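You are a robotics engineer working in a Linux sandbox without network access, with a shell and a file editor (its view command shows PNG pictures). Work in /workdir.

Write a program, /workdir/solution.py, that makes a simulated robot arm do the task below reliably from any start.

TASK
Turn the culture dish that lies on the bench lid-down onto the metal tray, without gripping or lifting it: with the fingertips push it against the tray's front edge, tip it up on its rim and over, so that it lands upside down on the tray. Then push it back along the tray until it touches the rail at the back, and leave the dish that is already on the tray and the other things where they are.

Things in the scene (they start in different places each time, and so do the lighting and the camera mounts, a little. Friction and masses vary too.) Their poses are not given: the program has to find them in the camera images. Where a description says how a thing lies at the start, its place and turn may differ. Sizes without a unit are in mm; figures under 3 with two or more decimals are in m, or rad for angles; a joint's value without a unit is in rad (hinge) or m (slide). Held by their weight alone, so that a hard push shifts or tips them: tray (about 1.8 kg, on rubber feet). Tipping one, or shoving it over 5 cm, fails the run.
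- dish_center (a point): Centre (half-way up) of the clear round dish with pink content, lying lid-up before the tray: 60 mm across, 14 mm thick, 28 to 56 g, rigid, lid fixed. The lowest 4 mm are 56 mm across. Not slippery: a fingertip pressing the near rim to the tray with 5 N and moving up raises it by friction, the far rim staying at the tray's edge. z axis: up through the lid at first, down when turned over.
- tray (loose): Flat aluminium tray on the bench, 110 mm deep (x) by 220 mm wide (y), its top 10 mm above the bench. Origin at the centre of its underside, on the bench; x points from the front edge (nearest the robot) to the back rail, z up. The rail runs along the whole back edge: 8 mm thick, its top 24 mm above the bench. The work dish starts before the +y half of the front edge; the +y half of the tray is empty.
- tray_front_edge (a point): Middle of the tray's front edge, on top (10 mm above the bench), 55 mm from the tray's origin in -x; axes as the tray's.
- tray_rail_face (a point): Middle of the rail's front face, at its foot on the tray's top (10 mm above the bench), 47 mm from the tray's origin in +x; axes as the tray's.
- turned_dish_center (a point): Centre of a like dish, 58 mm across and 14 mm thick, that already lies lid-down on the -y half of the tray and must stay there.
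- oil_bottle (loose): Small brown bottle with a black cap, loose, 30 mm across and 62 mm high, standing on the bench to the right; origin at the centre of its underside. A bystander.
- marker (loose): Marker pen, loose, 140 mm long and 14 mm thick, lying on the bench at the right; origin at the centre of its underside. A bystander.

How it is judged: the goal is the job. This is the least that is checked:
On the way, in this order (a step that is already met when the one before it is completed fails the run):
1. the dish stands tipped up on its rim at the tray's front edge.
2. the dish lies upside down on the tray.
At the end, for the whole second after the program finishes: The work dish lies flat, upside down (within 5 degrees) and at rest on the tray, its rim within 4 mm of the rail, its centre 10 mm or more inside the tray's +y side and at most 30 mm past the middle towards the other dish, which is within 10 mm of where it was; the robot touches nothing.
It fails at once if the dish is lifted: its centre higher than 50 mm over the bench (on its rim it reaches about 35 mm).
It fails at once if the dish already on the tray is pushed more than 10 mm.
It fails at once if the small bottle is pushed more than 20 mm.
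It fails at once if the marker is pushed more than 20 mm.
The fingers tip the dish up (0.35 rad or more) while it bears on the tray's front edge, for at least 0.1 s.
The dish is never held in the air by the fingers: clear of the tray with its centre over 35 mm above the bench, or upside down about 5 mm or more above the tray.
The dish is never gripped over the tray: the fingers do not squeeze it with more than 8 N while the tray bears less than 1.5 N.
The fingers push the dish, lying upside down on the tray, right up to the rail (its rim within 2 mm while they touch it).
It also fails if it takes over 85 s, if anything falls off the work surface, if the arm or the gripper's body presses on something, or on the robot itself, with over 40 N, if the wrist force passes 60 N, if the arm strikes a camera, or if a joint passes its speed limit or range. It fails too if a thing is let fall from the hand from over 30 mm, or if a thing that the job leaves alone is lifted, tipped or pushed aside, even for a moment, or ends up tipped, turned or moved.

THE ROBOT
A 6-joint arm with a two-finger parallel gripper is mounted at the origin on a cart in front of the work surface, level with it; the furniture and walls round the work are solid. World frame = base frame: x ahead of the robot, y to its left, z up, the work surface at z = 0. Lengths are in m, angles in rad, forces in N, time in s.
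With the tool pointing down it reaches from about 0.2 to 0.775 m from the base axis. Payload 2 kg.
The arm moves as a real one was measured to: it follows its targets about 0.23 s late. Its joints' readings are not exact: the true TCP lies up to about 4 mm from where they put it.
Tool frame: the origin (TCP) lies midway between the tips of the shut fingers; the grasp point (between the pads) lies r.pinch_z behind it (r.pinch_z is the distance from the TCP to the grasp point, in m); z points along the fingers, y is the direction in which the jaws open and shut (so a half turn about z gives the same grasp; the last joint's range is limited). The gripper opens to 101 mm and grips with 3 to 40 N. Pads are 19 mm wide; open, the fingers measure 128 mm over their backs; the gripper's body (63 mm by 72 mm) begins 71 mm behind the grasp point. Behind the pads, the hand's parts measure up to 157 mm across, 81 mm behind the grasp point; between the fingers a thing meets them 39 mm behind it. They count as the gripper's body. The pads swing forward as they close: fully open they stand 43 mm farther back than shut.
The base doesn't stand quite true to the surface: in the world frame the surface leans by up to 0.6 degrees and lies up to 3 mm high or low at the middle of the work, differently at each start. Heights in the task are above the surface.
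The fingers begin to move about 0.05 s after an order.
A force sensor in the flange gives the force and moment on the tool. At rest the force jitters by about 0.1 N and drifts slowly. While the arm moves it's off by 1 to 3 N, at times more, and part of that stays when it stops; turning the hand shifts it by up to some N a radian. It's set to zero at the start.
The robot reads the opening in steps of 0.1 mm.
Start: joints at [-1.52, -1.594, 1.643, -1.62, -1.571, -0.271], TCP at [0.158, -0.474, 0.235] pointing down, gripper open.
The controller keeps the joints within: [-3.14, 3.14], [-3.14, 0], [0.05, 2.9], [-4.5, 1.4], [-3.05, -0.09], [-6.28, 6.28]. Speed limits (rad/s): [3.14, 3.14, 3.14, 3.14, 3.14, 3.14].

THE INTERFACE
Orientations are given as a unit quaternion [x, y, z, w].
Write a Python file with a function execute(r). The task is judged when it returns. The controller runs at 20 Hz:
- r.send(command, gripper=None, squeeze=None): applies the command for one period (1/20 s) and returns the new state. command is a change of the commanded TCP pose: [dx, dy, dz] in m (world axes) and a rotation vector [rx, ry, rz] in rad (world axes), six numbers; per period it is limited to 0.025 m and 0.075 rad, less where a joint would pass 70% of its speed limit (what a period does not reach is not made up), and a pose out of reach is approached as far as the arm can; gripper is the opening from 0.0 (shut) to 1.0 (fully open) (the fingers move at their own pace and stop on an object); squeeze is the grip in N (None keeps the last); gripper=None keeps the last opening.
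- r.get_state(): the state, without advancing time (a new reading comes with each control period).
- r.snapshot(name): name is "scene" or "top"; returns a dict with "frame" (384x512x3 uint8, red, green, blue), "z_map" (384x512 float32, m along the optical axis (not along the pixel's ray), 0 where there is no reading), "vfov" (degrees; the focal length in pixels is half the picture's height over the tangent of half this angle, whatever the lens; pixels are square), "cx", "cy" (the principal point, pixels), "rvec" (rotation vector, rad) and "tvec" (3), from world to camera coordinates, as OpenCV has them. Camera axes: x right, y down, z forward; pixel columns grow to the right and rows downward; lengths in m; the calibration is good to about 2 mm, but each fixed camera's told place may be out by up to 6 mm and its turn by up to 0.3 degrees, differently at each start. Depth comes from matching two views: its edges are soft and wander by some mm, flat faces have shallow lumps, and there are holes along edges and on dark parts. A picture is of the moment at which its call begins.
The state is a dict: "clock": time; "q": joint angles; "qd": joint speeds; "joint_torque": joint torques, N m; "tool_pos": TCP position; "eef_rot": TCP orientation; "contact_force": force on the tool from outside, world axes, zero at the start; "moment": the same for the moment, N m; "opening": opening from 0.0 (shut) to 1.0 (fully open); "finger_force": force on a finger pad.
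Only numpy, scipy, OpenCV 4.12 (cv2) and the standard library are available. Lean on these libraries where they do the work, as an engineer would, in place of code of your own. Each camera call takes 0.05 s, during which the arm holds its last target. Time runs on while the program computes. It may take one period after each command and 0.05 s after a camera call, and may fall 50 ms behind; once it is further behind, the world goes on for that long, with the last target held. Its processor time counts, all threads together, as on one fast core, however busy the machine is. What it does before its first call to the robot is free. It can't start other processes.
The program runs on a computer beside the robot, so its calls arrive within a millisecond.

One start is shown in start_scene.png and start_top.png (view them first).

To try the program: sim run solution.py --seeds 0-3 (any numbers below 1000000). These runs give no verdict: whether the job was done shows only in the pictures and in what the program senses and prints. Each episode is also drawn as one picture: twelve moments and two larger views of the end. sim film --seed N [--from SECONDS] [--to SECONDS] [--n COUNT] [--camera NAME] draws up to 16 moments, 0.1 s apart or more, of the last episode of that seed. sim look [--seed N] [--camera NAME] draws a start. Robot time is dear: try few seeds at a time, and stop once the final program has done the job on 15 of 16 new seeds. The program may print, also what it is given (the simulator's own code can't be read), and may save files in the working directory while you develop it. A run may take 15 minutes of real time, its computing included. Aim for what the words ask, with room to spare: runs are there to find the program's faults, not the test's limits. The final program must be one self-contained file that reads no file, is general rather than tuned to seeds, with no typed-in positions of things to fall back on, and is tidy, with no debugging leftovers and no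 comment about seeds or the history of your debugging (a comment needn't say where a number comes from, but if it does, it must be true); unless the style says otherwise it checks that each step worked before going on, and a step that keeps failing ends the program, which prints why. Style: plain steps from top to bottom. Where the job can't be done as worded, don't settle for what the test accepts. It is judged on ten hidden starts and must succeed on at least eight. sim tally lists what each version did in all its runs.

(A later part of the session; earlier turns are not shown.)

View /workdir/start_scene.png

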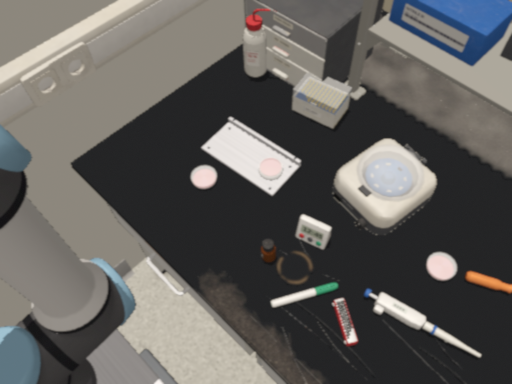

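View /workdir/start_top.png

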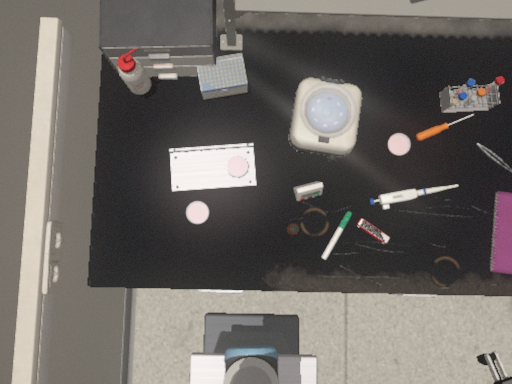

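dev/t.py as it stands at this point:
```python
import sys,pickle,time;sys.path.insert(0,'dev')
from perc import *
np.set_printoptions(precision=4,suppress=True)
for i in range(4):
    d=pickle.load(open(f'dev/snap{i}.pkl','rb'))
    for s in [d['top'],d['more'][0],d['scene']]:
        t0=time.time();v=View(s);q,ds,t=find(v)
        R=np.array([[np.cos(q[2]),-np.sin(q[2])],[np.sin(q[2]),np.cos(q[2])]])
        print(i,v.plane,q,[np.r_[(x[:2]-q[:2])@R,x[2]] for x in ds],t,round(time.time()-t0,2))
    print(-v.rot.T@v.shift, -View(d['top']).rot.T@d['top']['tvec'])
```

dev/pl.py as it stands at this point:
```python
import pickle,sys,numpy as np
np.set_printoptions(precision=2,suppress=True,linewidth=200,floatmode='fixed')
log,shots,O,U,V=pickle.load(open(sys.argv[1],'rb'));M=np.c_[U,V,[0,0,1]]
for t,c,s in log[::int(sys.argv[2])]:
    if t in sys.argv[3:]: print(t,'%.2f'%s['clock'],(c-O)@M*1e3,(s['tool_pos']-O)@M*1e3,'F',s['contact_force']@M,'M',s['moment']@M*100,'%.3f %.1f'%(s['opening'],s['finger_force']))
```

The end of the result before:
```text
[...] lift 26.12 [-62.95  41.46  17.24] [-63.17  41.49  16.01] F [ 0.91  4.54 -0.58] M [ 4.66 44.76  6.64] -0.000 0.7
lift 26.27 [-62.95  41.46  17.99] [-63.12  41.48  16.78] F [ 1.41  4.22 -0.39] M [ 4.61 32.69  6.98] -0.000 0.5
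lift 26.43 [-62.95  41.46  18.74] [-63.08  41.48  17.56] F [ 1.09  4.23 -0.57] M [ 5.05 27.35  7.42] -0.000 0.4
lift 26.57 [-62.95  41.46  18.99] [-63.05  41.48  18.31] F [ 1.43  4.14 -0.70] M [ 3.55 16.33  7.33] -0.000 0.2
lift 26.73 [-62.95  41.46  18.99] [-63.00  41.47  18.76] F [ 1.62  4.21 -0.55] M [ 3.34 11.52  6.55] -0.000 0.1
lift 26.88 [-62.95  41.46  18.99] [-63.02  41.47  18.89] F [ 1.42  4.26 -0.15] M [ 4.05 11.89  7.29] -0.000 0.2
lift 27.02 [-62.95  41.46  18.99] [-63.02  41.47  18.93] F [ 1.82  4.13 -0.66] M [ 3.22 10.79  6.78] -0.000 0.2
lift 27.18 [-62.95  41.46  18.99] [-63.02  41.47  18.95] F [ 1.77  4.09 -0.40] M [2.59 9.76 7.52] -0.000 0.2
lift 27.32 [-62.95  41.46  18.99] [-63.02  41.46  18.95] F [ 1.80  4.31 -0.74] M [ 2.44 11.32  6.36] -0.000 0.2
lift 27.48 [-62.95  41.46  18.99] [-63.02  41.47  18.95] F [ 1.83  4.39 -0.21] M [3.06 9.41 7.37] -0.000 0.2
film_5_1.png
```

```bash
cd /workdir; cat > dev/sh.py <<'E'
import pickle,sys,numpy as np,cv2
log,shots,O,U,V=pickle.load(open(sys.argv[1],'rb'))
rows=[[],[]]
for k,ss in shots.items():
    for j,s in enumerate(ss):
        f=192/np.tan(np.radians(s['vfov'])/2);R=cv2.Rodrigues(s['rvec'])[0]
        p=R@(O+.05*V-.04*U+[0,0,.03])+s['tvec'];u,v=f*p[:2]/p[2]+[s['cx'],s['cy']]
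        im=cv2.getRectSubPix(s['frame'][...,::-1].copy(),(130,130),(float(u),float(v)))
        im=cv2.resize(im,None,fx=3.5,fy=3.5,interpolation=cv2.INTER_CUBIC);cv2.putText(im,str(k),(5,20),0,.7,(0,255,255),2);rows[j].append(im)
cv2.imwrite('dev/o.png',np.vstack([np.hstack(r) for r in rows if r]))
E
python3 dev/sh.py dev/log.pkl
```

View /workdir/dev/o.png

View /workdir/pics/film_5_1.png

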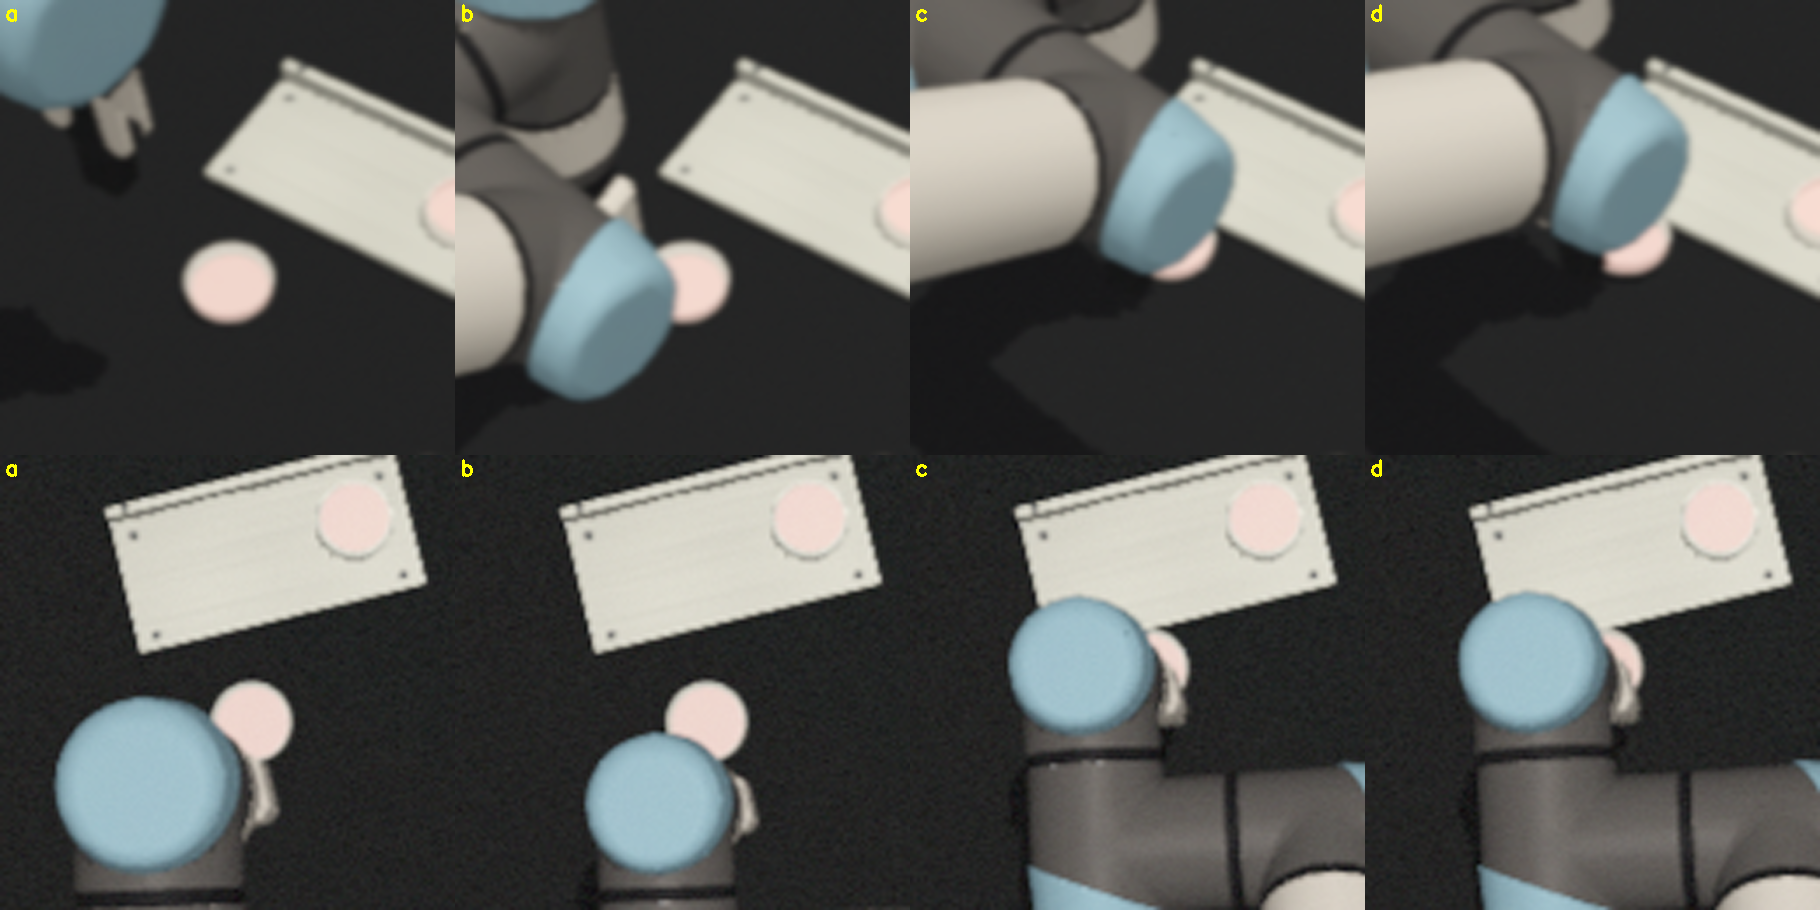

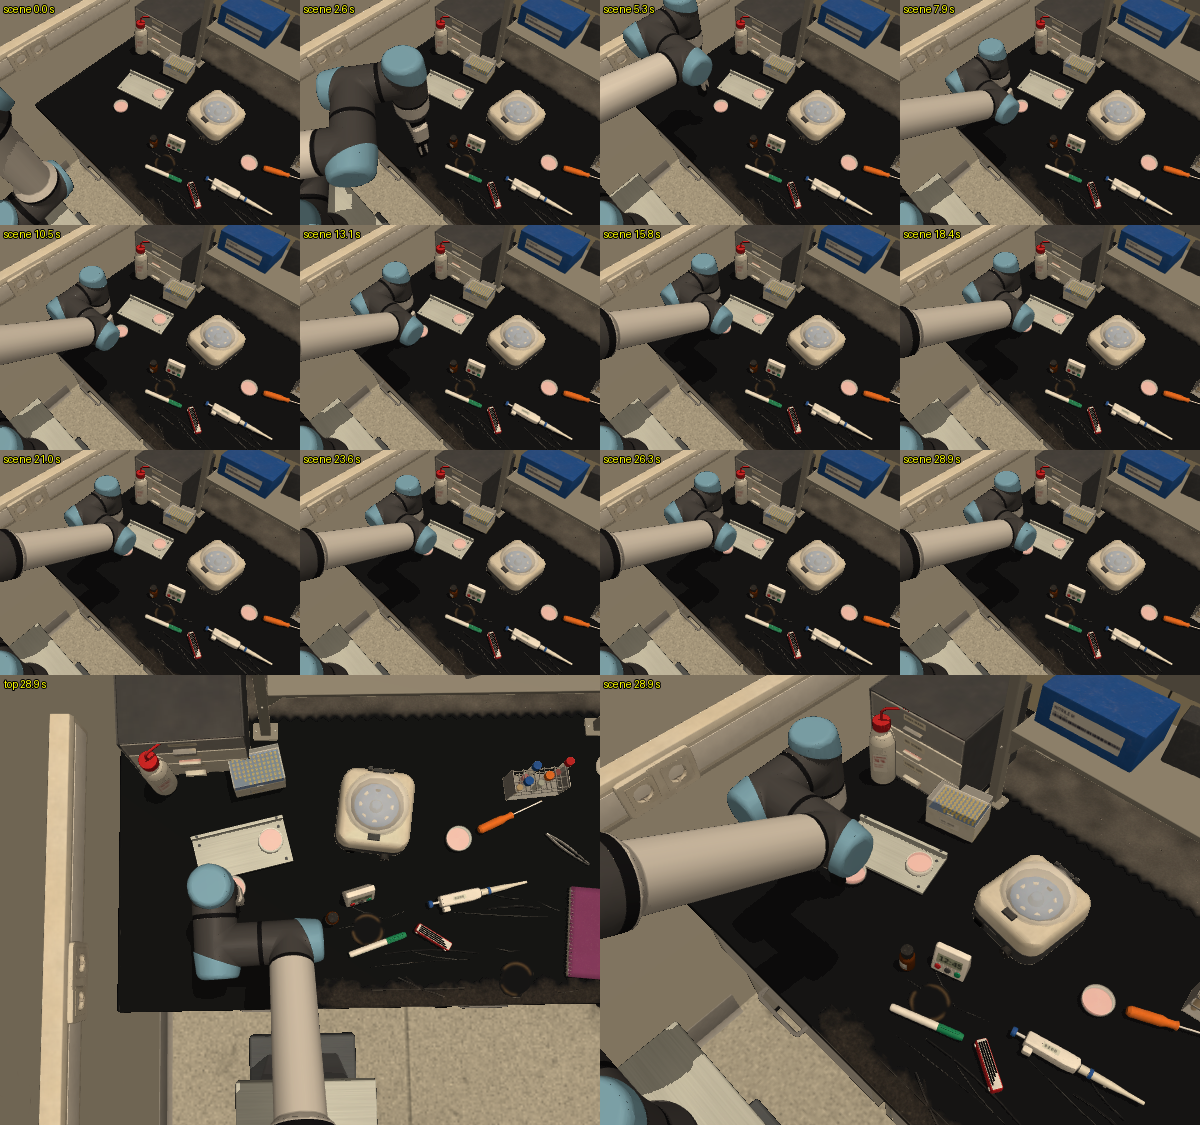

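```bash
cd /workdir; cat > solution.py <<'E'
"""Turn the culture dish over the tray's front edge and push it back to the rail.

The top camera finds the tray and the dish; touch corrects what the camera gets
wrong. The fingers stay shut and point straight down throughout.

Places are (u, v, z) in the tray's axes: u from the front edge towards the rail,
v from the middle to the left, z up. Units are m, rad, N and s.
"""
import cv2
import numpy as np
from scipy.optimize import least_squares
from scipy.spatial.transform import Rotation

# The things
TRAY_DEPTH, TRAY_WIDTH, TRAY_TOP = 0.110, 0.220, 0.010
RAIL_FACE = 0.102
DISH_RADIUS, DISH_THICKNESS = 0.030, 0.014
LID_LIP = 0.004                    # height of the lid's lower edge

# The robot
PERIOD = 0.05
PAD_HALF_WIDTH = 0.0095
PLACE_ERROR = 0.014                # allowance for camera and arm errors together
HEIGHT_ERROR = 0.009
U, V, Z = np.eye(3)

# The part of the bench that is searched, as a map with 1 mm cells
MAP_LOW, MAP_HIGH, MAP_CELL = np.array([0.30, -0.35]), np.array([0.85, 0.45]), 0.001


class Failure(Exception):
    """A step did not work."""


# ---------------------------------------------------------------- seeing

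class View:
    """One picture from the top camera, with heights measured from the bench."""

    def __init__(self, r):
        shot = r.snapshot("top")
        depth = shot["z_map"]
        self.frame = shot["frame"]
        self.focal = depth.shape[0] / 2 / np.tan(np.radians(shot["vfov"]) / 2)
        self.principal = np.array([shot["cx"], shot["cy"]])
        self.rot = Rotation.from_rotvec(shot["rvec"]).as_matrix()
        self.shift = np.asarray(shot["tvec"], float)

        rows, cols = np.indices(depth.shape)
        rays = np.dstack([(np.dstack([cols, rows]) - self.principal) / self.focal, np.ones_like(depth)])
        points = (rays * depth[..., None] - self.shift) @ self.rot
        points[depth <= 0] = np.nan

        sample = points[::3, ::3].reshape(-1, 3)
        sample = sample[np.all((sample[:, :2] > MAP_LOW) & (sample[:, :2] < MAP_HIGH), axis=1)]
        terms = np.c_[sample[:, :2], np.ones(len(sample))]
        self.bench = np.zeros(3)
        for band in (0.025, 0.010, 0.005, 0.004):
            near = np.abs(terms @ self.bench - sample[:, 2]) < band
            self.bench = np.linalg.lstsq(terms[near], sample[near, 2], rcond=None)[0]
        self.heights = (points[..., 2] - points[..., :2] @ self.bench[:2] - self.bench[2]).astype(np.float32)

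    def maps(self, level):
        """Colour and height maps, true to scale for things `level` above the bench."""
        cell_to_xy = np.array([[MAP_CELL, 0, MAP_LOW[0]], [0, MAP_CELL, MAP_LOW[1]], [0, 0, 1]])
        xy_to_world = np.array([[1, 0, 0], [0, 1, 0], self.bench + [0, 0, level]])
        xy_to_camera = self.rot @ xy_to_world + np.outer(self.shift, [0, 0, 1])
        lens = np.array([[self.focal, 0, self.principal[0]], [0, self.focal, self.principal[1]], [0, 0, 1]])
        warp = lens @ xy_to_camera @ cell_to_xy
        size = tuple(np.round((MAP_HIGH - MAP_LOW) / MAP_CELL).astype(int))
        colour = cv2.warpPerspective(self.frame, warp, size, flags=cv2.WARP_INVERSE_MAP | cv2.INTER_LINEAR)
        height = cv2.warpPerspective(self.heights, warp, size, flags=cv2.WARP_INVERSE_MAP | cv2.INTER_NEAREST)
        return colour, height


def outlines(mask):
    """Outlines of a map's larger blobs, in cells."""
    found = cv2.findContours(mask.astype(np.uint8), cv2.RETR_EXTERNAL, cv2.CHAIN_APPROX_NONE)[0]
    return [outline for outline in found if len(outline) > 100]


class Tray:
    """The tray's axes, with the origin under the middle of its front edge."""

    def __init__(self, origin, yaw):
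        self.origin = origin
        self.axes = Rotation.from_rotvec(yaw * Z).as_matrix()

    def local(self, world_point):
        return (world_point - self.origin) @ self.axes


def find_tray(view):
    """The tray is the bright rectangle of the tray's size."""
    red = view.maps(TRAY_TOP)[0][..., 0]
    for brightness in (120, 150, 90, 180):
        for outline in outlines(red > brightness):
            centre, sides, angle = cv2.minAreaRect(outline)
            if not np.allclose(np.sort(sides) * MAP_CELL, [TRAY_DEPTH, TRAY_WIDTH], atol=0.012):
                continue
            yaw = np.radians((angle + (90 if sides[0] < sides[1] else 180)) % 180 - 90)
            edge = outline[:, 0] * MAP_CELL + MAP_LOW

            def misfit(box):
                turn = Rotation.from_rotvec(box[2] * Z).as_matrix()[:2, :2]
                return np.max(np.abs((edge - box[:2]) @ turn) - box[3:], axis=1)

            guess = [*(np.array(centre) * MAP_CELL + MAP_LOW), yaw, TRAY_DEPTH / 2, TRAY_WIDTH / 2]
            x, y, yaw, half_depth, _ = least_squares(misfit, guess, loss="soft_l1", f_scale=0.0005).x
            return Tray(np.array([x - half_depth * np.cos(yaw), y - half_depth * np.sin(yaw), 0]), yaw)
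    raise Failure("the tray is not to be seen")


def find_dish(view, tray, support, u_range):
    """Centre (u, v) of the pink disc that lies flat, `support` above the bench, on
    the tray's empty side and within `u_range`; None if there is no such disc."""
    top = support + DISH_THICKNESS
    colour, height = view.maps(top)
    lab = cv2.cvtColor(cv2.GaussianBlur(colour, (0, 0), 1.5), cv2.COLOR_RGB2LAB).astype(int)
    bright, redness = lab[..., 0] > 100, lab[..., 1]
    for outline in outlines(bright & (redness > np.median(redness[bright]) + 4)):
        centre, sides, _ = cv2.fitEllipse(outline)
        u, v, _ = tray.local(np.r_[np.array(centre) * MAP_CELL + MAP_LOW, 0])
        if not (np.allclose(np.array(sides) * MAP_CELL, 2 * DISH_RADIUS, atol=0.012)
                and u_range[0] < u < u_range[1] and -0.025 < v < TRAY_WIDTH / 2):
            continue
        face = cv2.circle(np.zeros(height.shape, np.uint8), np.round(centre).astype(int), 22, 1, -1) > 0
        if abs(np.nanmedian(height[face]) - top) < 0.005:
            return np.array([u, v])
    return None


# ---------------------------------------------------------------- moving

class Hand:
    """The shut fingers, pointing down and squared to the tray; all in the tray's axes."""

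    def __init__(self, r, tray):
        self.r, self.tray = r, tray
        self.state = r.get_state()
        self.target = self.place
        self.turn = Rotation.from_quat(self.state["eef_rot"])
        self.zero = np.zeros(6)

    @property
    def place(self):
        return self.tray.local(self.state["tool_pos"])

    @property
    def wrench(self):
        """Force and moment on the tool since the last tare."""
        axes = self.tray.axes
        return np.r_[self.state["contact_force"] @ axes, self.state["moment"] @ axes] - self.zero

    def load(self, direction):
        """How hard the fingers press along `direction`. The pad reading, a mean of the
        two pads, does not drift; the wrist covers for contacts beside the pads."""
        return max(2 * self.state["finger_force"], -self.wrench[:3] @ direction - 2.5)

    def step(self, target, spin=np.zeros(3)):
        self.state = self.r.send(np.r_[self.tray.axes @ (target - self.target), spin], gripper=0.0)
        self.target = np.array(target)

    def hold(self, seconds):
        """Stay put; returns the mean wrench."""
        readings = []
        for _ in range(round(seconds / PERIOD)):
            self.step(self.target)
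            readings.append(self.wrench)
        return np.mean(readings, axis=0)

    def tare(self):
        self.hold(0.25)
        self.zero = self.zero + self.hold(0.3)

    def move(self, goal, speed=0.15, limit=None):
        """Move smoothly in a straight line, squaring the hand to the tray on the way."""
        start, way = self.target, goal - self.target
        squared = Rotation.from_matrix(self.tray.axes @ np.diag([1, -1, -1]))
        spin = (squared * self.turn.inv()).as_rotvec()
        length = np.linalg.norm(way)
        seconds = max(length / speed, np.linalg.norm(spin) / 0.7, np.sqrt(length * 4), 0.2)
        shares = (1 - np.cos(np.linspace(0, np.pi, int(seconds / PERIOD) + 1))) / 2
        for share, gain in zip(shares[1:], np.diff(shares)):
            self.step(start + share * way, gain * spin)
            if limit and self.load(way / length) > limit:
                self.step(self.place - 0.002 * way / length)
                raise Failure("the fingers met something in their way")
        self.turn = squared

    def feel(self, direction, reach, speed):
        """Creep along `direction` until something resists; returns the place of contact."""
        for _ in range(int(reach / speed / PERIOD)):
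            self.step(self.target + direction * speed * PERIOD)
            if self.load(direction) > 1.2:
                contact = self.target + direction * ((self.place - self.target) @ direction)
                self.step(contact - 0.001 * direction)   # checks the lagging arm
                self.step(contact)
                return contact
        raise Failure("the fingers felt nothing where they should have")

    def yield_speed(self, direction, force):
        """Speed along `direction` that brings the load to `force`."""
        return np.clip(0.00022 * (force - self.load(direction)), -0.004, 0.002)

    def press(self, direction, force, seconds):
        """Bear on the contact with `force`; returns the mean wrench at the end."""
        readings = []
        for _ in range(round(seconds / PERIOD)):
            self.step(self.target + direction * self.yield_speed(direction, force) * PERIOD)
            readings.append(self.wrench)
        return np.mean(readings[-8:], axis=0)


# ---------------------------------------------------------------- the steps

BEHIND_DISH = DISH_RADIUS + PAD_HALF_WIDTH    # from the TCP to the centre of a dish it touches
TIP_CLEARANCE = 0.002
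PRESS_FORCE = 4.5


def touch_bench(hand, dish):
    """Come down behind the dish; returns the TCP's height when it touches the bench."""
    spot = np.r_[dish, 0] - (BEHIND_DISH + PLACE_ERROR + 0.004) * U
    hand.move(spot + 0.15 * Z, speed=0.25)
    hand.move(spot + HEIGHT_ERROR * Z)
    hand.tare()
    bench = hand.feel(-Z, 2 * HEIGHT_ERROR + 0.003, 0.004)[2]
    hand.move(np.r_[spot[:2], bench + TIP_CLEARANCE])
    return bench


def push_to_edge(hand):
    """Push the dish against the tray's front edge and centre the fingers on it."""
    hand.move(np.r_[-DISH_RADIUS - BEHIND_DISH - PLACE_ERROR + 0.004, hand.target[1:]], speed=0.025, limit=6)
    reach = 2 * PLACE_ERROR + 0.010
    for _ in range(4):
        hand.tare()
        contact = hand.feel(U, reach, 0.004)
        wrench = hand.press(U, PRESS_FORCE, 1.3)
        aside = (PAD_HALF_WIDTH * wrench[1] - wrench[5]) / wrench[0]
        print(f"dish at the edge, {aside * 1000:.1f} mm to the left of the fingers", contact, wrench)
        if abs(aside) < 0.002:
            return
        hand.move(contact - 0.003 * U)
        hand.move(hand.target + np.clip(aside, -0.012, 0.012) * V)
    raise Failure("the fingers could not be centred on the dish")


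def tip_over(hand, bench):
    """Carry the near rim on an arc round the tray's edge, pressing towards that edge."""
    edge = np.array([hand.target[0] + 2 * DISH_RADIUS, hand.target[1], bench + TRAY_TOP])
    while True:
        spoke = hand.target + (LID_LIP - TIP_CLEARANCE) * Z - edge
        angle = np.arctan2(spoke[2], -spoke[0])
        if angle > np.radians(105):
            break
        inward = np.array([np.cos(angle), 0, -np.sin(angle)])
        along = np.array([np.sin(angle), 0, np.cos(angle)])
        hand.step(hand.target + (0.008 * along + hand.yield_speed(inward, PRESS_FORCE) * inward) * PERIOD)
    hand.move(hand.target + 0.012 * U, speed=0.012)


def look(hand, bench):
    """Draw the arm up and back until the camera sees the tray, and take a picture."""
    hand.move(np.r_[hand.target[:2], bench + 0.08])
    hand.move(np.r_[-0.14, hand.target[1:]])
    hand.hold(0.3)
    return View(hand.r)


def execute(r):
    try:
        view = View(r)
        tray = find_tray(view)
        dish = find_dish(view, tray, 0, (-0.2, -0.02))
        print(dish)
        hand = Hand(r, tray)
        bench = touch_bench(hand, dish)
        push_to_edge(hand)
        tip_over(hand, bench)
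        print(find_dish(look(hand, bench), tray, TRAY_TOP, (0, RAIL_FACE)))
    except Failure as why:
        print("stopped:", why)
E
cat > dev/wrap.txt <<'E'

import pickle as _p, sys as _s
_execute=execute
class _R:
    def __init__(s,r): s.r=r; s.log=[]; s.shots={}; s.n=0; s.pinch_z=r.pinch_z; s.hand=None
    def get_state(s): return s.r.get_state()
    def snapshot(s,n):
        x=s.r.snapshot(n); s.shots['%.1f'%s.r.get_state()['clock']]=[x]; return x
    def send(s,c,**k):
        st=s.r.send(c,**k); f=_s._getframe(1); h=f.f_locals['self']; s.hand=h
        while 'self' in f.f_locals: f=f.f_back
        s.log.append((f.f_code.co_name,h.tray.origin+h.tray.axes@h.target+np.array(c[:3]),st,h.zero.copy())); return st
def execute(r):
    w=_R(r)
    try: _execute(w)
    finally:
        if w.hand:
            t=w.hand.tray; name='/workdir/dev/log_%d_%d.pkl'%(t.origin[0]*1e3,t.origin[1]*1e3); print(name)
            _p.dump((w.log,w.shots,t.origin,t.axes[:,0],t.axes[:,1]),open(name,'wb'))
        else: _p.dump(w.shots,open('/workdir/dev/noperc.pkl','wb'))
E
cat > dev/pl.py <<'E'
import pickle,sys,numpy as np
np.set_printoptions(precision=1,suppress=True,linewidth=200,floatmode='fixed')
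log,shots,O,U,V=pickle.load(open(sys.argv[1],'rb'));M=np.c_[U,V,[0,0,1]]
for t,c,s,z in log[::int(sys.argv[2])]:
    if t in sys.argv[3:]: print(t[:6],'%.2f'%s['clock'],(c-O)@M*1e3,(s['tool_pos']-O)@M*1e3,'F',s['contact_force']@M-z[:3],'M',(s['moment']@M-z[3:])*100,'%.1f'%(2*s['finger_force']))
E
cat > dev/t.py <<'E'
import sys,pickle,time;sys.path.insert(0,'.')
from solution import *
np.set_printoptions(precision=4,suppress=True)
class R:
    def __init__(s,x): s.x=x
    def snapshot(s,n): return s.x
for i in range(4):
    d=pickle.load(open(f'dev/snap{i}.pkl','rb'))
    t0=time.time();v=View(R(d['top']));t=find_tray(v)
    print(t.origin,t.axes[:,0],find_dish(v,t,0,(-.2,-.02)),time.time()-t0)
    t.axes=t.axes@np.diag([1,-1,1]); print('  other',find_dish(v,t,.01,(0,.1)))
E
python3 dev/t.py
```

```text
[0.59   0.1373 0.    ] [ 0.97   -0.2432  0.    ] [-0.0554  0.0638] 0.5360076427459717
  other [0.0596 0.0611]
[0.5808 0.1336 0.    ] [0.9991 0.0426 0.    ] [-0.0772  0.0407] 0.21794891357421875
  other None
[0.6256 0.1332 0.    ] [0.975  0.2223 0.    ] [-0.0714  0.0409] 0.14107513427734375
  other None
[0.6143 0.1363 0.    ] [ 0.9791 -0.2034  0.    ] [-0.0625  0.0545] 0.08649611473083496
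  other None
```

```bash
cd /workdir; cat > dev/t2.py <<'E'
import sys,pickle,time;sys.path.insert(0,'.')
from solution import *
class R:
    def __init__(s,x): s.x=x
    def snapshot(s,n): return s.x
o=[]
for i in range(4):
    d=pickle.load(open(f'dev/snap{i}.pkl','rb'))
    v=View(R(d['top']));c,h=v.maps(.024)
    lab=cv2.cvtColor(cv2.GaussianBlur(c, (0, 0), 1.5), cv2.COLOR_RGB2LAB).astype(int)
    b=lab[...,0]>100;a=lab[...,1];m=np.median(a[b]);print(m,np.bincount(a[b])[120:145])
    o.append(np.vstack([c[330:650,150:480,::-1],cv2.applyColorMap(np.clip((a-m+3)*15,0,255).astype('u1'),cv2.COLORMAP_JET)[330:650,150:480]]))
cv2.imwrite('dev/o.png',np.hstack(o))
E
python3 dev/t2.py
```

View /workdir/dev/o.png

```text
128.0 [   10    10    13    18    32   114   184 12489 52830 28676   835   614
   571   521   497  1238  2724    48    50    50    54    44    45    27
    29]
129.0 [    4     8    22    13    19    85   135   504 36773 56328  1233   637
   578   536   506  1005  2805    70    59    52    60    51    46    41
    34]
128.0 [    8    15    11    17    27   660  7401 30474 43808  4680   612   579
   529   556  1279  2932    97    38    50    51    38    30    58    50
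    47]
128.0 [    9     6    11     7    14    62   785  6946 60179 22770   662   585
   590   465   471  1889  1776   274    44    49    50    48    50    40
    36]
```

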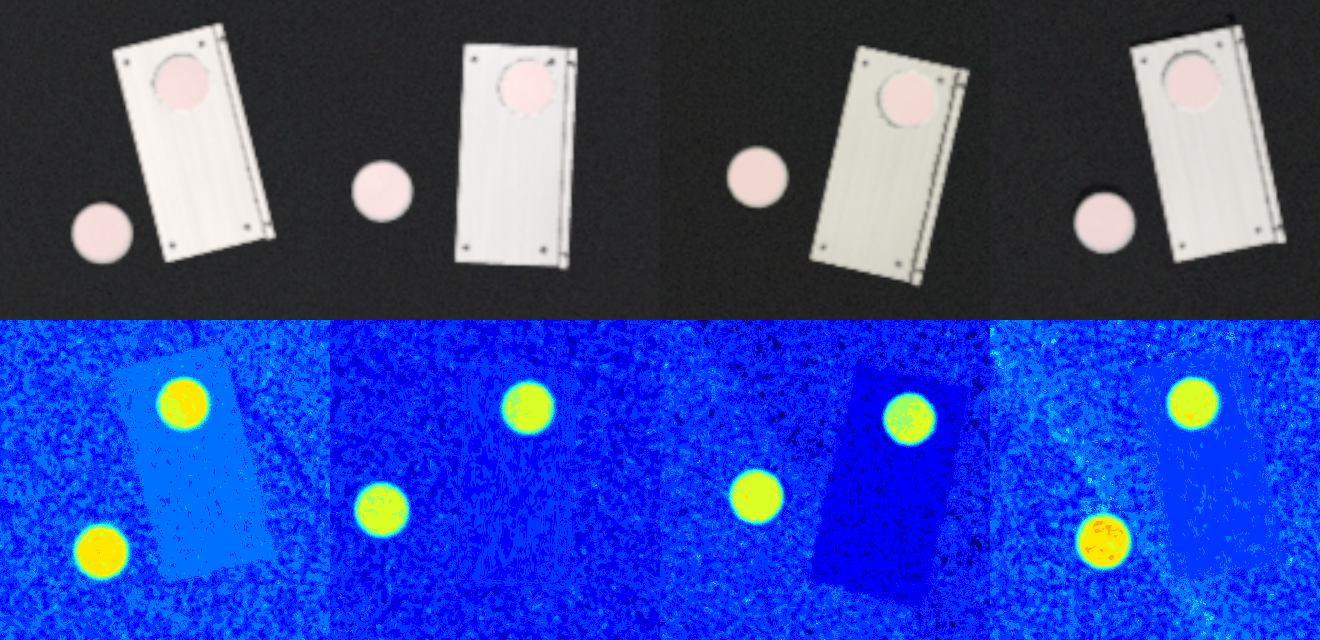

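```bash
cd /workdir; python3 - <<'E'
s=open('solution.py').read()
s=s.replace("""    for outline in outlines(bright & (redness > np.median(redness[bright]) + 4)):""","""    neutral = np.median(redness[bright & (height < 0.03)])
    for outline in outlines(bright & (redness > neutral + 3)):""")
s=s.replace("2 * DISH_RADIUS, atol=0.012)","PINK_ACROSS, atol=0.008)")
s=s.replace("LID_LIP = 0.004 ","PINK_ACROSS = 0.053                # the content, as the camera sees it\nLID_LIP = 0.004 ")
open('solution.py','w').write(s)
E
python3 dev/t.py; cat solution.py dev/wrap.txt > dev/run.py; sim run dev/run.py --seeds 1;  python3 dev/pl.py dev/log_625_133.pkl 4 tip_over
```

```text
[0.59   0.1373 0.    ] [ 0.97   -0.2432  0.    ] [-0.0554  0.0638] 0.5348424911499023
  other [0.0597 0.0611]
[0.5808 0.1336 0.    ] [0.9991 0.0426 0.    ] [-0.0772  0.0406] 0.1251528263092041
  other [0.0639 0.0689]
[0.6256 0.1332 0.    ] [0.975  0.2223 0.    ] [-0.0717  0.0408] 0.1677231788635254
  other [0.0594 0.0694]
[0.6143 0.1363 0.    ] [ 0.9791 -0.2034  0.    ] [-0.0625  0.0543] 0.1387484073638916
  other [0.0523 0.0641]
seed 1: ran (26.7 s, 0.1 s of it while the program computed)
  peaks (forces smoothed over 0.04 s; joint_speed as a share of its limit): {'wrist_N': 9.63, 'joint_speed': 0.34}
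  printed:
    [-0.07169129  0.04080093]
    dish at the edge, -6.5 mm to the left of the fingers [-0.06416409  0.04080093  0.00290843] [-3.66310521  0.24306934  2.38026299  0.00512488  1.19950737 -0.02148556]
    dish at the edge, -3.8 mm to the left of the fingers [-0.06398985  0.03430515  0.00290843] [-3.78897404 -0.06735543  2.59305141 -0.03778458  1.15139059 -0.01497795]
    dish at the edge, 5.2 mm to the left of the fingers [-0.06415151  0.03052099  0.00290843] [-4.21070546  0.13289717  2.39222995  0.05288868  1.2275224   0.02324555]
    dish at the edge, -4.5 mm to the left of the fingers [-0.06413176  0.03574174  0.00290843] [-3.54812765  0.2135079   1.88943873 -0.03858483  1.13717862 -0.01399288]
    stopped: the fingers could not be centred on the dish
    /workdir/dev/log_625_133.pkl
seed 1 drawn, picture: /workdir/pics/film_6_1.png
1 run
```

```bash
cd /workdir; sed -i 's/if abs(aside) < 0.002:/if abs(aside) < 0.005:/' solution.py; cat solution.py dev/wrap.txt > dev/run.py; sim run dev/run.py --seeds 1;  python3 dev/pl.py dev/log_625_133.pkl 4 tip_over
```

```text
seed 1: ran (36.53 s, 0.23 s of it while the program computed)
  peaks (forces smoothed over 0.04 s; joint_speed as a share of its limit): {'wrist_N': 9.63, 'joint_speed': 0.34}
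  printed:
    [-0.07169129  0.04080093]
    dish at the edge, -6.7 mm to the left of the fingers [-0.06416409  0.04080093  0.00290843] [-3.59311502  0.23036277  2.27057539  0.00512405  1.20064565 -0.02194183]
    dish at the edge, -2.5 mm to the left of the fingers [-0.06398295  0.03408523  0.00290843] [-3.74672205 -0.35455725  2.57908895 -0.02484841  1.17356505 -0.01263566]
    None
    /workdir/dev/log_625_133.pkl
seed 1 drawn, picture: /workdir/pics/film_7_1.png
1 run
tip_ov 18.46 [-63.4  34.1   3.3] [-63.8  34.1   2.8] F [-4.4 -0.6  3.3] M [ -2.9 128.7  -1.9] 4.1
tip_ov 18.66 [-63.5  34.1   4.9] [-63.9  34.1   3.2] F [-2.8 -0.6  0.3] M [-5.5 93.0 -1.0] 2.9
tip_ov 18.86 [-63.5  34.1   6.5] [-63.8  34.1   4.6] F [-2.1 -0.6  0.3] M [ 1.0 71.8 -0.0] 2.2
tip_ov 19.06 [-63.5  34.1   8.1] [-63.8  34.1   6.2] F [-1.8 -0.6 -0.4] M [ 5.4 60.9 -0.8] 1.8
tip_ov 19.26 [-63.3  34.1   9.7] [-63.8  34.1   7.8] F [-1.7 -1.1 -0.3] M [ 5.6 62.2  1.3] 1.9
tip_ov 19.46 [-63.2  34.1  11.3] [-63.7  34.1   9.3] F [-1.4 -0.8 -0.3] M [ 5.2 67.2 -0.4] 2.0
tip_ov 19.66 [-63.0  34.1  12.9] [-63.5  34.1  10.9] F [-2.6 -0.6  0.1] M [ 5.1 72.0  0.6] 2.2
tip_ov 19.86 [-62.8  34.1  14.5] [-63.4  34.1  12.5] F [-2.2 -0.7 -0.3] M [ 6.0 77.1 -0.8] 2.3
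tip_ov 20.06 [-62.5  34.1  16.1] [-63.2  34.1  14.1] F [-2.9 -0.0  0.1] M [ 6.3 83.3 -0.0] 2.5
tip_ov 20.26 [-62.2  34.1  17.6] [-62.9  34.1  15.7] F [-2.5 -0.2 -0.1] M [ 4.7 88.8  1.0] 2.6
tip_ov 20.46 [-61.9  34.1  19.2] [-62.6  34.1  17.3] F [-2.2 -0.4 -0.4] M [ 7.1 93.2  1.2] 2.8
tip_ov 20.66 [-61.5  34.1  20.8] [-62.3  34.1  18.8] F [-2.9 -1.0  0.3] M [ 6.4 95.9 -0.8] 2.9
tip_ov 20.86 [-61.1  34.1  22.3] [-62.0  34.1  20.4] F [-3.1 -1.0  0.2] M [  6.4 100.0   0.0] 3.0
tip_ov 21.06 [-60.7  34.1  23.9] [-61.6  34.1  22.0] F [-3.1 -0.5  0.7] M [  6.6 103.3  -0.8] 3.2
tip_ov 21.26 [-60.2  34.1  25.4] [-61.1  34.1  23.5] F [-2.9 -0.3  0.3] M [  6.7 105.2   0.3] 3.2
tip_ov 21.46 [-59.7  34.1  26.9] [-60.7  34.2  25.0] F [-3.3 -0.1  1.0] M [  6.6 107.3   0.4] 3.3
tip_ov 21.66 [-59.2  34.1  28.4] [-60.2  34.1  26.6] F [-3.0 -0.2  1.0] M [  7.0 107.6   1.6] 3.4
tip_ov 21.86 [-58.6  34.1  29.9] [-59.6  34.1  28.1] F [-3.2 -0.0  1.5] M [  6.2 109.3   1.0] 3.5
tip_ov 22.06 [-57.9  34.1  31.4] [-59.0  34.1  29.6] F [-3.3 -0.5  0.8] M [  6.6 110.4   0.4] 3.5
tip_ov 22.26 [-57.3  34.1  32.8] [-58.4  34.1  31.1] F [-2.6 -0.2  1.2] M [  6.9 109.8  -0.7] 3.5
tip_ov 22.46 [-56.6  34.1  34.3] [-57.7  34.1  32.5] F [-2.9 -0.7  1.4] M [  4.3 109.6   0.0] 3.6
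tip_ov 22.66 [-55.8  34.1  35.7] [-57.0  34.1  34.0] F [-3.2 -0.4  1.8] M [  5.4 109.1   0.3] 3.6
tip_ov 22.86 [-55.1  34.1  37.1] [-56.3  34.1  35.4] F [-2.7 -0.1  2.1] M [  5.7 107.6   0.1] 3.6
tip_ov 23.06 [-54.2  34.1  38.5] [-55.5  34.1  36.8] F [-3.2  0.1  1.7] M [  4.5 105.0   0.9] 3.4
tip_ov 23.26 [-53.4  34.1  39.8] [-54.6  34.1  38.2] F [-2.7 -0.3  1.7] M [  4.9 105.2  -0.3] 3.4
tip_ov 23.46 [-52.5  34.1  41.1] [-53.8  34.1  39.6] F [-3.1 -0.2  1.9] M [  4.4 105.1  -0.4] 3.4
tip_ov 23.66 [-51.6  34.1  42.4] [-52.9  34.1  40.9] F [-3.2 -0.8  2.0] M [  4.3 104.0   1.3] 3.4
tip_ov 23.86 [-50.6  34.1  43.7] [-51.9  34.1  42.2] F [-3.3 -0.3  2.2] M [  3.0 101.5  -0.2] 3.4
tip_ov 24.06 [-49.6  34.1  45.0] [-51.0  34.1  43.5] F [-3.0 -0.3  1.7] M [  2.7 102.3   0.2] 3.4
tip_ov 24.26 [-48.6  34.1  46.2] [-49.9  34.1  44.8] F [-2.9 -0.4  2.5] M [ 3.2 99.4  0.4] 3.4
tip_ov 24.46 [-47.5  34.1  47.4] [-48.9  34.1  46.0] F [-3.1 -0.5  2.5] M [ 3.7 97.9 -0.2] 3.4
tip_ov 24.66 [-46.4  34.1  48.5] [-47.8  34.1  47.3] F [-2.8 -0.3  2.0] M [ 1.3 94.8  0.3] 3.4
tip_ov 24.86 [-45.2  34.1  49.7] [-46.7  34.1  48.4] F [-2.7 -0.7  2.9] M [ 1.1 94.3 -1.3] 3.4
tip_ov 25.06 [-44.1  34.1  50.8] [-45.5  34.1  49.6] F [-2.7 -0.3  2.4] M [ 0.7 92.9 -0.3] 3.3
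tip_ov 25.26 [-42.9  34.1  51.8] [-44.4  34.1  50.7] F [-2.4 -0.5  3.1] M [-0.3 88.3 -1.6] 3.3
tip_ov 25.46 [-41.7  34.1  52.9] [-43.2  34.1  51.8] F [-2.7 -0.6  2.9] M [-0.6 86.5  0.4] 3.3
tip_ov 25.66 [-40.4  34.1  53.9] [-41.9  34.1  52.8] F [-2.6 -0.6  2.9] M [-1.3 85.4 -0.7] 3.4
tip_ov 25.86 [-39.1  34.1  54.8] [-40.7  34.1  53.8] F [-2.4 -0.3  3.0] M [-2.2 83.0 -0.3] 3.4
tip_ov 26.06 [-37.8  34.1  55.8] [-39.4  34.1  54.8] F [-1.5 -1.1  3.1] M [-2.5 82.2 -0.6] 3.5
tip_ov 26.26 [-36.5  34.1  56.7] [-38.1  34.1  55.8] F [-2.1 -0.6  3.0] M [-2.5 81.3 -0.6] 3.6
tip_ov 26.46 [-35.2  34.1  57.5] [-36.7  34.0  56.7] F [-2.3 -0.7  3.3] M [-2.1 80.3 -1.8] 3.7
tip_ov 26.66 [-33.8  34.1  58.4] [-35.4  34.1  57.6] F [-2.2 -0.8  3.6] M [-3.2 77.8 -1.1] 3.8
tip_ov 26.86 [-32.4  34.1  59.2] [-34.0  34.1  58.5] F [-2.3 -0.6  3.9] M [-1.9 75.1 -1.2] 4.0
tip_ov 27.06 [-31.0  34.1  59.9] [-32.6  34.1  59.3] F [-2.2 -0.0  3.9] M [-0.2 72.9 -0.1] 4.1
tip_ov 27.26 [-29.6  34.1  60.7] [-31.2  34.1  60.1] F [-2.5 -0.8  3.8] M [ 0.8 71.9  0.2] 4.2
tip_ov 27.46 [-28.2  34.1  61.4] [-29.7  34.1  60.8] F [-2.5 -0.5  3.7] M [ 1.3 69.5 -0.9] 4.4
tip_ov 27.66 [-26.7  34.1  62.0] [-28.3  34.1  61.5] F [-2.3 -0.8  3.8] M [ 2.5 66.5  0.6] 4.4
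tip_ov 27.86 [-25.2  34.1  62.7] [-26.8  34.1  62.2] F [-1.9 -0.4  4.4] M [ 1.6 62.3  0.3] 4.5
tip_ov 28.06 [-23.7  34.1  63.3] [-25.3  34.1  62.9] F [-1.7 -0.3  4.4] M [ 1.3 59.5 -0.1] 4.6
tip_ov 28.26 [-22.2  34.1  63.8] [-23.8  34.1  63.5] F [-2.0 -0.6  4.5] M [ 0.5 56.2 -1.4] 4.6
tip_ov 28.46 [-20.7  34.1  64.3] [-22.3  34.1  64.1] F [-1.6 -0.8  4.6] M [ 1.1 52.0 -1.0] 4.7
tip_ov 28.66 [-19.2  34.1  64.8] [-20.8  34.1  64.6] F [-1.5 -0.7  4.5] M [ 1.4 49.0 -1.7] 4.8
tip_ov 28.86 [-17.7  34.1  65.2] [-19.2  34.1  65.1] F [-1.3 -0.5  5.0] M [ 1.9 45.7 -0.7] 4.8
tip_ov 29.06 [-16.1  34.1  65.6] [-17.6  34.1  65.6] F [-1.1 -0.4  4.5] M [ 3.0 42.5 -0.3] 4.9
tip_ov 29.26 [-14.5  34.1  66.0] [-16.1  34.0  66.0] F [-1.3 -0.4  4.8] M [ 1.3 38.3  0.5] 4.9
tip_ov 29.46 [-13.0  34.1  66.3] [-14.5  34.1  66.4] F [-1.0 -0.4  5.4] M [ 3.4 35.5 -0.4] 5.1
tip_ov 29.66 [-11.4  34.1  66.5] [-12.9  34.0  66.7] F [-0.6 -0.4  5.4] M [ 5.5 32.3 -0.6] 5.2
tip_ov 29.86 [-9.8 34.1 66.8] [-11.3  34.0  67.0] F [-0.7 -0.4  5.8] M [ 3.4 29.8 -0.9] 5.3
tip_ov 30.06 [-8.2 34.1 67.0] [-9.7 34.0 67.3] F [-0.9 -0.5  6.0] M [ 4.1 26.9 -0.6] 5.4
tip_ov 30.26 [-6.6 34.1 67.1] [-8.1 34.0 67.5] F [-1.1 -0.3  5.7] M [ 5.8 23.4 -0.0] 5.5
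tip_ov 30.46 [-5.0 34.1 67.3] [-6.5 34.0 67.7] F [-0.4 -0.2  5.6] M [ 4.7 20.0 -0.8] 5.6
tip_ov 30.66 [-3.4 34.1 67.3] [-4.9 34.0 67.8] F [-0.5 -0.2  5.9] M [ 5.0 14.7  0.4] 5.7
tip_ov 30.86 [-1.8 34.1 67.4] [-3.2 34.0 67.9] F [-0.4 -0.3  6.3] M [ 4.7 10.2 -0.2] 5.9
tip_ov 31.06 [-0.2 34.1 67.4] [-1.6 34.0 68.0] F [-0.5 -0.4  6.2] M [ 4.3  4.7 -0.4] 6.0
tip_ov 31.26 [ 1.4 34.1 67.3] [ 0.0 34.0 68.0] F [-0.3 -0.4  6.7] M [ 3.7  1.6 -1.0] 6.1
tip_ov 31.46 [ 3.0 34.1 67.3] [ 1.7 34.0 68.0] F [-0.0 -0.4  7.0] M [ 3.4 -6.0 -1.2] 6.2
tip_ov 31.66 [ 4.6 34.1 67.2] [ 3.3 34.0 68.0] F [ 0.1 -0.8  6.4] M [ 2.3 -9.8 -1.8] 6.3
tip_ov 31.86 [ 6.2 34.1 67.0] [ 4.9 34.0 67.9] F [-0.4 -0.5  6.8] M [  2.1 -17.4  -1.4] 6.4
tip_ov 32.06 [ 7.7 34.1 66.8] [ 6.5 34.0 67.8] F [ 0.5 -0.6  6.7] M [  2.1 -22.6  -0.1] 6.5
tip_ov 32.26 [ 9.3 34.1 66.6] [ 8.2 34.0 67.6] F [ 0.2 -0.4  6.8] M [  2.1 -29.8  -1.3] 6.5
tip_ov 32.46 [10.9 34.1 66.3] [ 9.8 34.0 67.4] F [ 0.5 -0.0  7.1] M [  1.1 -35.0  -0.4] 6.5
tip_ov 32.66 [12.2 34.1 66.1] [11.4 34.0 67.1] F [ 0.9 -0.7  7.2] M [  0.1 -41.4  -1.3] 6.5
tip_ov 32.86 [14.0 34.1 66.1] [12.7 34.0 66.9] F [ 0.8 -0.7  7.0] M [ -0.2 -42.4  -0.9] 6.1
tip_ov 33.06 [17.6 34.1 66.1] [14.6 34.0 66.7] F [ 0.4 -0.8  5.0] M [ -0.5 -34.6  -0.4] 4.3
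tip_ov 33.26 [21.4 34.1 66.1] [17.3 34.1 66.1] F [ 0.3 -0.8  1.1] M [ 0.0 -0.3 -0.6] 0.0
tip_ov 33.46 [23.8 34.1 66.1] [20.8 34.1 66.1] F [ 0.0 -0.5  0.2] M [-0.6 -1.2 -0.0] 0.0
```

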